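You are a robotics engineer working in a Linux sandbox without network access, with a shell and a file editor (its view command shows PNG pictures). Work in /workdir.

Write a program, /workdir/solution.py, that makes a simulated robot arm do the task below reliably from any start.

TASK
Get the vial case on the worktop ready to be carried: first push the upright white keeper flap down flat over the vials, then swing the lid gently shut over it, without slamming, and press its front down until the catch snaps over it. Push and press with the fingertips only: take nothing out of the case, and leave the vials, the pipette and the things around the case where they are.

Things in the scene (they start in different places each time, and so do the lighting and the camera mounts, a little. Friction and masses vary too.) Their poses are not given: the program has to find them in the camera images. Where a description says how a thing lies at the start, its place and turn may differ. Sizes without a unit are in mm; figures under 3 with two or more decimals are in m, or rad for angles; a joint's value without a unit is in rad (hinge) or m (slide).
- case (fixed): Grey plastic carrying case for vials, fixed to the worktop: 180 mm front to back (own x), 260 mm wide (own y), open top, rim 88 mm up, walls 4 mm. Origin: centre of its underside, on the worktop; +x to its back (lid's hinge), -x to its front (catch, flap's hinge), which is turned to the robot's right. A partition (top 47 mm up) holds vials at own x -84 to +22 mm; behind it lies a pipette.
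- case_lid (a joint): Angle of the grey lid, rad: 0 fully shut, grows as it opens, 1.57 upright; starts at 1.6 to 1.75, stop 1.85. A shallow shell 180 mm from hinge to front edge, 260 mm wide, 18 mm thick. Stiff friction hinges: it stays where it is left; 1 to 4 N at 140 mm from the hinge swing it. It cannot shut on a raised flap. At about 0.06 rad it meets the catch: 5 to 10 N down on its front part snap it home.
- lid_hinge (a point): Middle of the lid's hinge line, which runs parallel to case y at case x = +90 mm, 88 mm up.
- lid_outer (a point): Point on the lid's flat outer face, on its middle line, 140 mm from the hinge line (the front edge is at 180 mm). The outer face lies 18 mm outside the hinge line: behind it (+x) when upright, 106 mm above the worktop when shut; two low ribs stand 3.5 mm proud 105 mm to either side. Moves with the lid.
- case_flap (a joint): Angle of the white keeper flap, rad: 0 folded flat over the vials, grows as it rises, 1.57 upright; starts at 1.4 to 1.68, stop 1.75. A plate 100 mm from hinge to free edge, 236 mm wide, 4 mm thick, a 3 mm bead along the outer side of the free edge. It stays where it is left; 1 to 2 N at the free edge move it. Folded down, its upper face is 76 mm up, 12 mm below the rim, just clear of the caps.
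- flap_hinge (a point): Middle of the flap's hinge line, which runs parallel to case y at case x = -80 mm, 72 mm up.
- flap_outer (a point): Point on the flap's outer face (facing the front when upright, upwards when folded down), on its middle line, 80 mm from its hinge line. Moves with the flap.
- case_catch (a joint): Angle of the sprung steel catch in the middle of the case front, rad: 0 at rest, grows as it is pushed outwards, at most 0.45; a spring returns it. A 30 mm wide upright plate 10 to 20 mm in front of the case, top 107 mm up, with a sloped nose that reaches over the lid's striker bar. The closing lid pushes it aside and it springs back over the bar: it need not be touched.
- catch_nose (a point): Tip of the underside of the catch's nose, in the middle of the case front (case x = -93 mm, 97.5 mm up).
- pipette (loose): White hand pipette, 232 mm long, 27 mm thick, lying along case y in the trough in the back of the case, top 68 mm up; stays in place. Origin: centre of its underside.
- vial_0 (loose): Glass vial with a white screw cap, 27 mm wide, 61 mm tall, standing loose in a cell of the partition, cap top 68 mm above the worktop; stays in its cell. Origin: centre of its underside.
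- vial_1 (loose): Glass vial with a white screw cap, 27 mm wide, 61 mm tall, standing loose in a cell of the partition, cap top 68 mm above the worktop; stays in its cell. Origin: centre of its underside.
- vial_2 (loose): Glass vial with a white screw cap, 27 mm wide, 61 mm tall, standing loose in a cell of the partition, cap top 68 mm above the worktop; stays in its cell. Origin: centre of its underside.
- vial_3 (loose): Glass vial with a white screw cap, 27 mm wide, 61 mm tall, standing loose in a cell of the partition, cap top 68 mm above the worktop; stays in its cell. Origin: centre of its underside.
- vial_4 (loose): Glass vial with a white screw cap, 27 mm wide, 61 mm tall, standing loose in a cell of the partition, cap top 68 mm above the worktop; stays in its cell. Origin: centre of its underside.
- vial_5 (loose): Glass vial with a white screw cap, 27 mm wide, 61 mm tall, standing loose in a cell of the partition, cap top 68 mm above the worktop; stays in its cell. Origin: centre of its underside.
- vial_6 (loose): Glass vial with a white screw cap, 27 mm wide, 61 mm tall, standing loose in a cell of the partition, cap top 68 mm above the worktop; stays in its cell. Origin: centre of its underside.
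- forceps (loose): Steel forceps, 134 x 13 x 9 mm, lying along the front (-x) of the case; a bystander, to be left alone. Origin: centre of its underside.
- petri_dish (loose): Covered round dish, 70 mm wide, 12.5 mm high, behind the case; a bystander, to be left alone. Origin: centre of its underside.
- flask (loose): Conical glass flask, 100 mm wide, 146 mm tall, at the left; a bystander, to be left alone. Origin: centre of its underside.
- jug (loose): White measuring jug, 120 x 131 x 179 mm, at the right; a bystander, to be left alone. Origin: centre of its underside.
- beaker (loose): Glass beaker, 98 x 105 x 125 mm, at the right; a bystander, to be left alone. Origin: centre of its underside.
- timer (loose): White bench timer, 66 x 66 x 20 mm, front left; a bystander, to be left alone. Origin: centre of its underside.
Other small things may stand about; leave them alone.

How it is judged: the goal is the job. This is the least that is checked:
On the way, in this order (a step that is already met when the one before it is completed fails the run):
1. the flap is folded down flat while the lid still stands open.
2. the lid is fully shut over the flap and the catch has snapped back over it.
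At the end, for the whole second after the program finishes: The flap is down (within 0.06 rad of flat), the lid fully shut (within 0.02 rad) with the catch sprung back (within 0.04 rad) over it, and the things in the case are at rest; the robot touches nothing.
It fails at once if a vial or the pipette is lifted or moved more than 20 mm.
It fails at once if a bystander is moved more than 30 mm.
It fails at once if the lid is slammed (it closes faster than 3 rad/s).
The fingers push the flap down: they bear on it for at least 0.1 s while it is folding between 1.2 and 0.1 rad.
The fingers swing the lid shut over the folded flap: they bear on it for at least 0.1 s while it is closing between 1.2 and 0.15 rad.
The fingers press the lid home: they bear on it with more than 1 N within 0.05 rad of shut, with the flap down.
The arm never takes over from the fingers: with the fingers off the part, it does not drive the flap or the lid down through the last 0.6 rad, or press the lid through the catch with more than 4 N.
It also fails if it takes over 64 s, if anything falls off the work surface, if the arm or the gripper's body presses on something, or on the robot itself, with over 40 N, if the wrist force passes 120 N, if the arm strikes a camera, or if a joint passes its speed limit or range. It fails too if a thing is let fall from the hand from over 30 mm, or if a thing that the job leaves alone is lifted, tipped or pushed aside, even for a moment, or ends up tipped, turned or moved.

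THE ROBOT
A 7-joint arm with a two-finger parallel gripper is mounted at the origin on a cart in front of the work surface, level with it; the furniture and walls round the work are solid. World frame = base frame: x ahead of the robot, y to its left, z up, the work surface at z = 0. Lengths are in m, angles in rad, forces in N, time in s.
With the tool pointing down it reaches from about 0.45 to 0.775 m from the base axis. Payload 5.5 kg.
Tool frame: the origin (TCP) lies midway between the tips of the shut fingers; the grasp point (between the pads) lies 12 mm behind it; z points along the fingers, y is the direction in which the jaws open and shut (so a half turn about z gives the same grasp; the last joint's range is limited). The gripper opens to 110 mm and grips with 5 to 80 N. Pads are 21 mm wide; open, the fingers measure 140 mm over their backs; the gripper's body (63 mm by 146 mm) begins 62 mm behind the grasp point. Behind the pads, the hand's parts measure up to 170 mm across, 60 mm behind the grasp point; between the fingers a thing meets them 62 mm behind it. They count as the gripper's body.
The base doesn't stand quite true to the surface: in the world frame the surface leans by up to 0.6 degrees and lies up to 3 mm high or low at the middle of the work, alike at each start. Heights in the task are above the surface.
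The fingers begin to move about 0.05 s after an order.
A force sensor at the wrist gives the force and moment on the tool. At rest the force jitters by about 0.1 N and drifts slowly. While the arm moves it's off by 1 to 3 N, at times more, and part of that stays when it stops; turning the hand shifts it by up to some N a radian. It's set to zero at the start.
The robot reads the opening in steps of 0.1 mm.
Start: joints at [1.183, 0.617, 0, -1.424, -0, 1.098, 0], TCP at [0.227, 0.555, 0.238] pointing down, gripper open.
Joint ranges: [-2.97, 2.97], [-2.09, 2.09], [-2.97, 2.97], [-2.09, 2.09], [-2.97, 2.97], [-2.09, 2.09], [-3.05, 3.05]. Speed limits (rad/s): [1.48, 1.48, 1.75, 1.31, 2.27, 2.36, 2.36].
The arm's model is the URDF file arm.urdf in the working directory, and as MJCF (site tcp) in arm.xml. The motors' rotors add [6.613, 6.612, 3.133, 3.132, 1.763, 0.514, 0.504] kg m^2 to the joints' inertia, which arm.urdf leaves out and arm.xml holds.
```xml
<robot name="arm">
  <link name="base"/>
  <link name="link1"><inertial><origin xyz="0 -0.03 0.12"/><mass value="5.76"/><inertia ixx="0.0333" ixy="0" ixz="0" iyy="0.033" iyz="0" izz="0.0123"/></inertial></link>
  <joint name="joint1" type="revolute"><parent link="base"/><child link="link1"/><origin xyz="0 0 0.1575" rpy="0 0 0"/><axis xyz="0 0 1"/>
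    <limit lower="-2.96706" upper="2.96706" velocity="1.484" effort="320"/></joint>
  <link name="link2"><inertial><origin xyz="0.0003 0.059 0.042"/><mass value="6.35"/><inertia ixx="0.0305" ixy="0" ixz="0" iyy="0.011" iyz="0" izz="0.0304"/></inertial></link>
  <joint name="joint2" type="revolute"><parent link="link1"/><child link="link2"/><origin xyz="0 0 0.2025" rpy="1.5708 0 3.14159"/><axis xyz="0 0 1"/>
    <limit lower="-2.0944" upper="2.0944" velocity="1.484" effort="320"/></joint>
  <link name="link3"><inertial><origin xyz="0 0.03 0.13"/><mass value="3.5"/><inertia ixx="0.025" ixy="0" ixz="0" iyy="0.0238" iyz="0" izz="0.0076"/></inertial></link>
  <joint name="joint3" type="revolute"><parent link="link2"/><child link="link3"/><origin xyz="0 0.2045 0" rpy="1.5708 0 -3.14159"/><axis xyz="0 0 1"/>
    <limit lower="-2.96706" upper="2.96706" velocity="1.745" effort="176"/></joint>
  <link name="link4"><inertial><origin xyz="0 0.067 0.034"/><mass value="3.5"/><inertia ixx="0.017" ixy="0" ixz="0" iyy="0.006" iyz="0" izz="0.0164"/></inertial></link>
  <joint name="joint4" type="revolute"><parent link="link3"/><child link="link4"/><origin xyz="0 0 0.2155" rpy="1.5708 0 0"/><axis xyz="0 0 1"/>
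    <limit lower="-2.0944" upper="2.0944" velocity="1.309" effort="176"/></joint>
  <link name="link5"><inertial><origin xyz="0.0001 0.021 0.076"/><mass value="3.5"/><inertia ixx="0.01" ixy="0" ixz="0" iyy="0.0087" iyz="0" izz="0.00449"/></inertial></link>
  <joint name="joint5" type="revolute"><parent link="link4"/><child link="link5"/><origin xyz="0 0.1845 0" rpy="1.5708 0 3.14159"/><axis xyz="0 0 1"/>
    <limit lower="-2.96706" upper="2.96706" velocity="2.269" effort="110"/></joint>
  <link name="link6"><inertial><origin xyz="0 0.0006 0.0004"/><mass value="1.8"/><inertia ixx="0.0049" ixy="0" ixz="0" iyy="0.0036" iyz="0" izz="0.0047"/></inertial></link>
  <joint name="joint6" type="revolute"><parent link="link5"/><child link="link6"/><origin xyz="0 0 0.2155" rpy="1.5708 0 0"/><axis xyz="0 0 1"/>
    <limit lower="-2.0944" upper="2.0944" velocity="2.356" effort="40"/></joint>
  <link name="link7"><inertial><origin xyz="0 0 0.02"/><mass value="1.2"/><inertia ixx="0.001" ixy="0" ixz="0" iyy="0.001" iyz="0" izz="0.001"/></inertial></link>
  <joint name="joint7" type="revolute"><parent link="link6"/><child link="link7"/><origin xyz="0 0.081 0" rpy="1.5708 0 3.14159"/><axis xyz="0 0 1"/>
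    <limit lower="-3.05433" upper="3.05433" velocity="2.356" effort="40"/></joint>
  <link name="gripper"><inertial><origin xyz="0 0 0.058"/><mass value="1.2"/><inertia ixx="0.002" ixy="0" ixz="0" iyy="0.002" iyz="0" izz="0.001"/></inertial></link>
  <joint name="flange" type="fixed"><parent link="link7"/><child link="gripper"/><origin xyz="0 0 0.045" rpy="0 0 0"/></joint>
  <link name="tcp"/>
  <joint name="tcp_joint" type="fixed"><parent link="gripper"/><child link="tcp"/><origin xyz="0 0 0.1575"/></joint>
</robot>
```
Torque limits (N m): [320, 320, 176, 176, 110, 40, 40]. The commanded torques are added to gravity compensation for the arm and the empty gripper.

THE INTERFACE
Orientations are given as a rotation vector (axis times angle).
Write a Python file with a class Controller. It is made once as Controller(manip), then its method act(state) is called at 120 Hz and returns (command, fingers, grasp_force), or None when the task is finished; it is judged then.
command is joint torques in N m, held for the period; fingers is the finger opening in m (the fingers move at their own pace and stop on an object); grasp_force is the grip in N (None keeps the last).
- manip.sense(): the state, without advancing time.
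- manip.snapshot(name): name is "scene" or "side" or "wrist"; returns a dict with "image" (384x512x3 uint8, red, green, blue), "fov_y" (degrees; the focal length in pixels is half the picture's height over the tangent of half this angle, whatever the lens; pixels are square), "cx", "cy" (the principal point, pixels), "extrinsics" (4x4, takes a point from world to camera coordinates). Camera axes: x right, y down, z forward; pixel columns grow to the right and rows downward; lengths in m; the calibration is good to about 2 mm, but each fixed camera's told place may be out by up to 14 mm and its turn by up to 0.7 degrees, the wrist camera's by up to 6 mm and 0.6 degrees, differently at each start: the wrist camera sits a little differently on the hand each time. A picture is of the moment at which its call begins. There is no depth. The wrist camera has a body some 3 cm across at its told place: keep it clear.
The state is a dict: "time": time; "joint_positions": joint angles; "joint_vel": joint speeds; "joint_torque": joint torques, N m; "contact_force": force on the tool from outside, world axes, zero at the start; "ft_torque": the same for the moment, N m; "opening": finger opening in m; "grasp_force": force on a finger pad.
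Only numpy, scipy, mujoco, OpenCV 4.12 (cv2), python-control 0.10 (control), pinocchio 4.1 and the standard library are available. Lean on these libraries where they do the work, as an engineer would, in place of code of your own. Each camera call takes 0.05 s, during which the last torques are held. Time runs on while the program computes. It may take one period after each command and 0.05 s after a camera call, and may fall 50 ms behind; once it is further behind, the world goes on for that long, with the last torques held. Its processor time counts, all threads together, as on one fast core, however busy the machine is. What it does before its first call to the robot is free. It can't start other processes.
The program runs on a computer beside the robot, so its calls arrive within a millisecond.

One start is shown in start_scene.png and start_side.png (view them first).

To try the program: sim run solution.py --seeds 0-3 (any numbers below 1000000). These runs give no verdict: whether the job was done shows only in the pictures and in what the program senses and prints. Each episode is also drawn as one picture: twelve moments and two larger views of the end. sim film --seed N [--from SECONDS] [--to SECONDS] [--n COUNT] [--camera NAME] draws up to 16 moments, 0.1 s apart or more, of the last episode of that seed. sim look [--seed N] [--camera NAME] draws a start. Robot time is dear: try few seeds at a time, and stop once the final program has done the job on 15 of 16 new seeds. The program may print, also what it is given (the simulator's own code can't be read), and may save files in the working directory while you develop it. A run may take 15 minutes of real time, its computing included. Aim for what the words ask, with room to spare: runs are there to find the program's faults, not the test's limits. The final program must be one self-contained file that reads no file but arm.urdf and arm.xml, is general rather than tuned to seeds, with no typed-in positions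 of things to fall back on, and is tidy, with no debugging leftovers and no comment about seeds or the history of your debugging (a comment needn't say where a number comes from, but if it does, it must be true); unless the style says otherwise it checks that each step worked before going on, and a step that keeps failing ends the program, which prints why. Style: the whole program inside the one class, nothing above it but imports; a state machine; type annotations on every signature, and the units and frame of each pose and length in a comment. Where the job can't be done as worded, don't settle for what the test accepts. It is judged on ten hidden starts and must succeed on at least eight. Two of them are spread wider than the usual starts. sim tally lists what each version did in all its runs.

View /workdir/start_scene.png

View /workdir/start_side.png

```bash
cd /workdir; ls -la; cat arm.xml; sim --help; sim run --help; sim look --help; sim film --help; nproc
```

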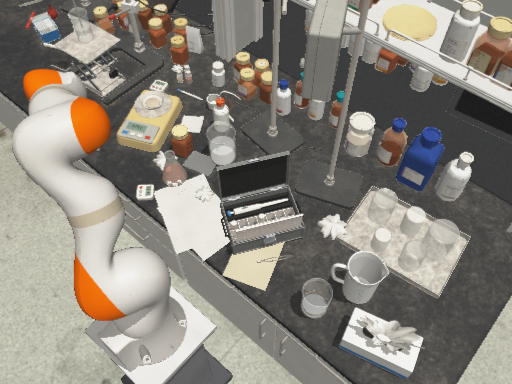

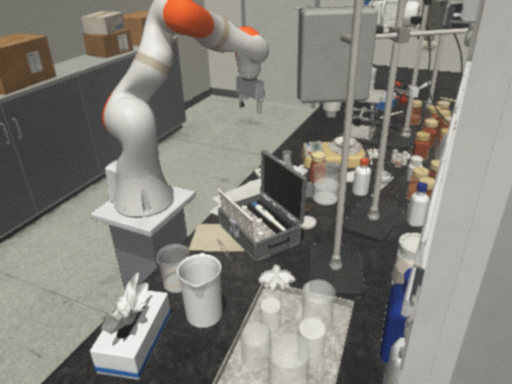

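```text
total 672
drwxr-xr-x  3 agent agent   4096 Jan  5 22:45 .
drwxr-xr-x 23 root  root    4096 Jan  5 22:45 ..
-rw-r--r--  1 agent agent   3287 Jan  1  1970 arm.urdf
-rw-r--r--  1 agent agent   2241 Jan  1  1970 arm.xml
drwxr-xr-x  2 agent agent   4096 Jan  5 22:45 pics
-rw-r--r--  1 agent agent 333726 Jan  1  1970 start_scene.png
-rw-r--r--  1 agent agent 327997 Jan  1  1970 start_side.png
<mujoco model="arm">
  <compiler angle="radian" eulerseq="XYZ"/>
  <worldbody>
    <body name="link1" pos="0 0 0.1575" euler="0 0 0">
      <joint name="joint1" axis="0 0 1" range="-2.96706 2.96706" armature="6.61"/>
      <inertial pos="0 -0.03 0.12" mass="5.76" fullinertia="0.0333 0.033 0.0123 0 0 0"/>
      <body name="link2" pos="0 0 0.2025" euler="1.5708 0 3.14159">
        <joint name="joint2" axis="0 0 1" range="-2.0944 2.0944" armature="6.61"/>
        <inertial pos="0.0003 0.059 0.042" mass="6.35" fullinertia="0.0305 0.011 0.0304 0 0 0"/>
        <body name="link3" pos="0 0.2045 0" euler="1.5708 0 -3.14159">
          <joint name="joint3" axis="0 0 1" range="-2.96706 2.96706" armature="3.13"/>
          <inertial pos="0 0.03 0.13" mass="3.5" fullinertia="0.025 0.0238 0.0076 0 0 0"/>
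          <body name="link4" pos="0 0 0.2155" euler="1.5708 0 0">
            <joint name="joint4" axis="0 0 1" range="-2.0944 2.0944" armature="3.13"/>
            <inertial pos="0 0.067 0.034" mass="3.5" fullinertia="0.017 0.006 0.0164 0 0 0"/>
            <body name="link5" pos="0 0.1845 0" euler="1.5708 0 3.14159">
              <joint name="joint5" axis="0 0 1" range="-2.96706 2.96706" armature="1.76"/>
              <inertial pos="0.0001 0.021 0.076" mass="3.5" fullinertia="0.01 0.0087 0.00449 0 0 0"/>
              <body name="link6" pos="0 0 0.2155" euler="1.5708 0 0">
                <joint name="joint6" axis="0 0 1" range="-2.0944 2.0944" armature="0.514"/>
                <inertial pos="0 0.0006 0.0004" mass="1.8" fullinertia="0.0049 0.0036 0.0047 0 0 0"/>
                <body name="link7" pos="0 0.081 0" euler="1.5708 0 3.14159">
                  <joint name="joint7" axis="0 0 1" range="-3.05433 3.05433" armature="0.504"/>
                  <inertial pos="0 0 0.02" mass="1.2" fullinertia="0.001 0.001 0.001 0 0 0"/>
                  <body name="gripper" pos="0 0 0.045" euler="0 0 0">
                    <inertial pos="0 0 0.058" mass="1.2" diaginertia="0.002 0.002 0.001"/>
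                    <site name="tcp" pos="0 0 0.1575"/>
                  </body>
                </body>
              </body>
            </body>
          </body>
        </body>
      </body>
    </body>
  </worldbody>
</mujoco>usage: sim [-h] {run,look,film,tally} ...

positional arguments:
  {run,look,film,tally}

options:
  -h, --help            show this help message and exit
usage: sim run [-h] [--seeds SEEDS] [--film] program

positional arguments:
  program

options:
  -h, --help     show this help message and exit
  --seeds SEEDS
  --film
usage: sim look [-h] [--seed SEED] [--camera CAMERA]

options:
  -h, --help       show this help message and exit
  --seed SEED
  --camera CAMERA
usage: sim film [-h] [--seed SEED] [--from START] [--to STOP] [--n N]
                [--camera CAMERA]

options:
  -h, --help       show this help message and exit
  --seed SEED
  --from START
  --to STOP
  --n N
  --camera CAMERA
4
```

```bash
cd /workdir; for s in 1 2 3; do sim look --seed $s --camera scene; done; sim look --seed 1 --camera wrist; sim look --seed 1; ls pics; sim tally
```

```text
picture: /workdir/pics/look_1.png
picture: /workdir/pics/look_2.png
picture: /workdir/pics/look_3.png
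picture: /workdir/pics/look_4.png
picture: /workdir/pics/look_5.png
look_1.png
look_2.png
look_3.png
look_4.png
look_5.png
no runs yet
```

View /workdir/pics/look_1.png

View /workdir/pics/look_2.png

View /workdir/pics/look_3.png

View /workdir/pics/look_4.png

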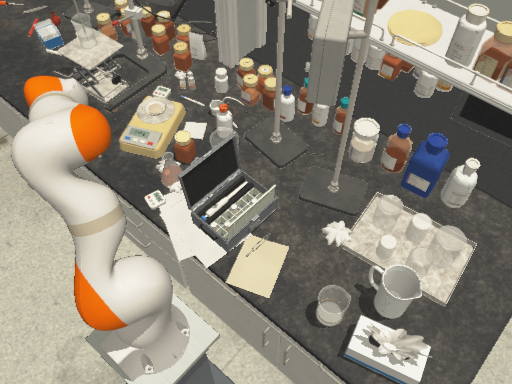

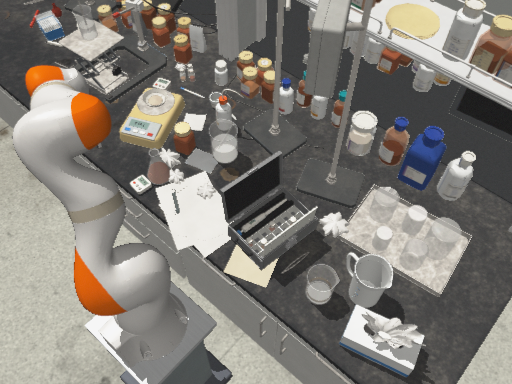

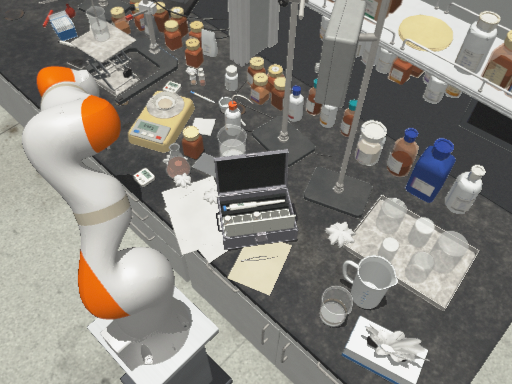

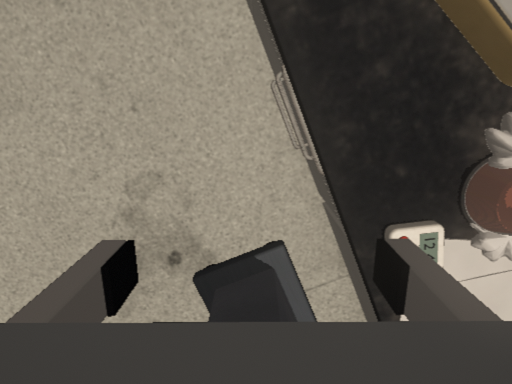

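```bash
cd /workdir; mkdir -p data dev; cat > dev/probe0.py <<'E'
import numpy as np, pickle, os
class Controller:
    def __init__(s, manip): s.m=manip
    def act(s, st):
        d={n:s.m.snapshot(n) for n in ("scene","side","wrist")}
        d['state']=st
        h=int(abs(d['scene']['extrinsics'][0][3])*1e7)%100000
        pickle.dump(d,open(f'/workdir/data/s_{h}.pkl','wb'))
        print(h)
        for n in ("scene","side","wrist"):
            E=np.array(d[n]['extrinsics']); print(n,d[n]['fov_y'],d[n]['cx'],d[n]['cy'],np.round(np.linalg.inv(E)[:3].ravel(),3))
        print(st)
        return None
E
time sim run dev/probe0.py --seeds 0-5; ls data
```

```text
seed 0: ran (1.45 s)
  peaks (forces smoothed over 0.04 s; joint_speed as a share of its limit): {'wrist_N': 0.44, 'joint_speed': 0.01}
  printed:
    23907
    scene 42.63811658610708 257.30763195911527 199.38950036818812 [ 0.645 -0.643  0.413 -0.191 -0.764 -0.52   0.382 -0.647 -0.031 -0.561
     -0.827  1.565]
    side 47.112166606520525 260.41878645956564 192.61229393300877 [ 0.901  0.199 -0.384  1.13   0.432 -0.471  0.769 -1.209 -0.028 -0.859
     -0.511  0.964]
    wrist 61.32177935322596 258.05555075045953 193.3869081831326 [ 0.926 -0.364 -0.099  0.249 -0.377 -0.894 -0.241  0.618 -0.     0.26
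     -0.966  0.375]
    {'time': 0.0, 'joint_positions': array([ 1.18300043e+00,  6.17862228e-01,  1.73740019e-05, -1.42482103e+00,
            1.92994369e-05,  1.09829267e+00,  5.80791466e-06]), 'joint_vel': array([-2.18167811e-03, -9.04380782e-04, -1.79796187e-03, -7.00881252e-05,
            1.02392578e-03,  3.33959415e-03,  3.31377723e-04]), 'joint_torque': array([-3.76562008e-01, -6.01370673e+01, -6.67759488e-01,  2.47508503e+01,
           -6.55993536e-01, -9.55339214e-03,  8.01400518e-03]), 'contact_force': array([0., 0., 0.]), 'ft_torque': array([-0.00257935, -0.00166842, -0.00387976]), 'grasp_force': 0.0, 'opening': 0.110522}
seed 1: ran (1.45 s)
  peaks (forces smoothed over 0.04 s; joint_speed as a share of its limit): {'wrist_N': 0.44, 'joint_speed': 0.01}
  printed:
    31284
    scene 42.63811658610708 257.30763195911527 199.38950036818812 [ 0.66  -0.619  0.425 -0.171 -0.751 -0.538  0.383 -0.626 -0.009 -0.572
     -0.82   1.559]
    side 47.112166606520525 260.41878645956564 192.61229393300877 [ 0.895  0.224 -0.385  1.147  0.446 -0.487  0.751 -1.205 -0.019 -0.844
     -0.536  0.989]
    wrist 61.32177935322596 258.05555075045953 193.3869081831326 [ 0.926 -0.364 -0.099  0.249 -0.377 -0.894 -0.241  0.618 -0.     0.26
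     -0.966  0.375]
    {'time': 0.0, 'joint_positions': array([ 1.18300413e+00,  6.17865621e-01,  1.22109375e-05, -1.42482471e+00,
            2.03452665e-05,  1.09830247e+00, -1.50977878e-06]), 'joint_vel': array([-1.86476602e-03, -9.95375362e-05,  2.33677188e-03,  1.80474827e-03,
            1.29596526e-03,  1.69457298e-03,  9.52266277e-04]), 'joint_torque': array([-3.75393396e-01, -6.01283717e+01, -6.63579202e-01,  2.47612014e+01,
           -6.48247618e-01, -6.21367773e-03,  7.87785568e-03]), 'contact_force': array([0., 0., 0.]), 'ft_torque': array([ 0.00382858, -0.00875963,  0.00259162]), 'grasp_force': 0.0, 'opening': 0.110522}
seed 2: ran (1.45 s)
  peaks (forces smoothed over 0.04 s; joint_speed as a share of its limit): {'wrist_N': 0.44, 'joint_speed': 0.01}
  printed:
    47079
    scene 42.63811658610708 257.30763195911527 199.38950036818812 [ 0.664 -0.619  0.42  -0.198 -0.747 -0.544  0.382 -0.641 -0.008 -0.567
     -0.824  1.565]
    side 47.112166606520525 260.41878645956564 192.61229393300877 [ 0.903  0.21  -0.374  1.155  0.429 -0.468  0.772 -1.205 -0.013 -0.858
     -0.513  0.985]
    wrist 61.32177935322596 258.05555075045953 193.3869081831326 [ 0.926 -0.364 -0.099  0.249 -0.377 -0.894 -0.241  0.618 -0.     0.26
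     -0.966  0.375]
    {'time': 0.0, 'joint_positions': array([ 1.18300911e+00,  6.17865747e-01,  1.45920508e-05, -1.42482137e+00,
            1.63173481e-05,  1.09830544e+00,  9.57524324e-07]), 'joint_vel': array([ 0.00133648,  0.00076515,  0.00129563, -0.00165004,  0.00102843,
            0.00058877,  0.00028235]), 'joint_torque': array([-3.76718880e-01, -6.01363533e+01, -6.76575444e-01,  2.47507554e+01,
           -6.53611288e-01, -8.96323507e-03, -1.39164638e-03]), 'contact_force': array([0., 0., 0.]), 'ft_torque': array([ 0.00096422,  0.00503038, -0.00273973]), 'grasp_force': 0.0, 'opening': 0.110522}
seed 3: ran (1.45 s)
  peaks (forces smoothed over 0.04 s; joint_speed as a share of its limit): {'wrist_N': 0.44, 'joint_speed': 0.01}
  printed:
    75922
    scene 42.63811658610708 257.30763195911527 199.38950036818812 [ 0.692 -0.589  0.417 -0.186 -0.722 -0.577  0.383 -0.627  0.015 -0.566
     -0.824  1.57 ]
    side 47.112166606520525 260.41878645956564 192.61229393300877 [ 0.901  0.243 -0.359  1.129  0.433 -0.476  0.766 -1.204  0.015 -0.845
     -0.534  0.983]
    wrist 61.32177935322596 258.05555075045953 193.3869081831326 [ 0.926 -0.364 -0.099  0.249 -0.377 -0.894 -0.241  0.618 -0.     0.26
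     -0.966  0.375]
    {'time': 0.0, 'joint_positions': array([ 1.18300552e+00,  6.17865081e-01,  1.08943030e-05, -1.42482180e+00,
            2.53280517e-05,  1.09830052e+00,  2.12493727e-06]), 'joint_vel': array([ 2.05235380e-04,  1.19286696e-03, -4.30812644e-04, -1.14544865e-03,
           -2.15292754e-05, -1.26908485e-03, -2.65460022e-07]), 'joint_torque': array([-3.67890593e-01, -6.01326400e+01, -6.72035574e-01,  2.47428142e+01,
           -6.53837357e-01, -3.91609848e-03,  9.69266176e-03]), 'contact_force': array([0., 0., 0.]), 'ft_torque': array([-0.00254809, -0.0035423 , -0.0054168 ]), 'grasp_force': 0.0, 'opening': 0.110522}
seed 4: ran (1.45 s)
  peaks (forces smoothed over 0.04 s; joint_speed as a share of its limit): {'wrist_N': 0.44, 'joint_speed': 0.01}
  printed:
    87348
    scene 42.63811658610708 257.30763195911527 199.38950036818812 [ 0.661 -0.628  0.41  -0.18  -0.751 -0.55   0.366 -0.619 -0.004 -0.55
     -0.835  1.588]
    side 47.112166606520525 260.41878645956564 192.61229393300877 [ 0.892  0.246 -0.38   1.136  0.452 -0.461  0.763 -1.206  0.012 -0.853
     -0.522  0.989]
    wrist 61.32177935322596 258.05555075045953 193.3869081831326 [ 0.926 -0.364 -0.099  0.249 -0.377 -0.894 -0.241  0.618 -0.     0.26
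     -0.966  0.375]
    {'time': 0.0, 'joint_positions': array([ 1.18300500e+00,  6.17865776e-01,  1.35466092e-05, -1.42481883e+00,
            2.11175464e-05,  1.09830026e+00, -5.90907330e-06]), 'joint_vel': array([-6.41081651e-04, -9.69222607e-04, -9.98068206e-04,  4.41028930e-04,
            8.09654892e-04, -3.84573040e-04, -5.88452377e-06]), 'joint_torque': array([-3.73598318e-01, -6.01433907e+01, -6.75213224e-01,  2.47523501e+01,
           -6.57793087e-01,  2.48432754e-03, -3.49815110e-03]), 'contact_force': array([0., 0., 0.]), 'ft_torque': array([ 0.01006126, -0.00722641,  0.01080464]), 'grasp_force': 0.0, 'opening': 0.110522}
seed 5: ran (1.45 s)
  peaks (forces smoothed over 0.04 s; joint_speed as a share of its limit): {'wrist_N': 0.44, 'joint_speed': 0.01}
  printed:
    42978
    scene 42.63811658610708 257.30763195911527 199.38950036818812 [ 0.647 -0.63   0.43  -0.18  -0.763 -0.526  0.377 -0.614 -0.011 -0.571
     -0.821  1.562]
    side 47.112166606520525 260.41878645956564 192.61229393300877 [ 0.897  0.21  -0.389  1.154  0.441 -0.464  0.768 -1.216 -0.019 -0.861
     -0.509  0.979]
    wrist 61.32177935322596 258.05555075045953 193.3869081831326 [ 0.926 -0.364 -0.099  0.249 -0.377 -0.894 -0.241  0.618 -0.     0.26
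     -0.966  0.375]
    {'time': 0.0, 'joint_positions': array([ 1.18300580e+00,  6.17861851e-01,  1.25839539e-05, -1.42482744e+00,
            2.18208406e-05,  1.09829561e+00, -7.03039090e-06]), 'joint_vel': array([-0.00107746, -0.0019279 ,  0.00065589, -0.00010387,  0.00093374,
           -0.00268378, -0.00126239]), 'joint_torque': array([-3.69971411e-01, -6.01455027e+01, -6.67243581e-01,  2.47388117e+01,
           -6.59362226e-01, -1.11227699e-02,  1.15625425e-02]), 'contact_force': array([0., 0., 0.]), 'ft_torque': array([-0.00085029,  0.00227596,  0.00364839]), 'grasp_force': 0.0, 'opening': 0.110522}
6 run
s_23907.pkl
s_31284.pkl
s_42978.pkl
s_47079.pkl
s_75922.pkl
s_87348.pkl

real	0m8.318s
user	0m0.022s
sys	0m0.009s
```

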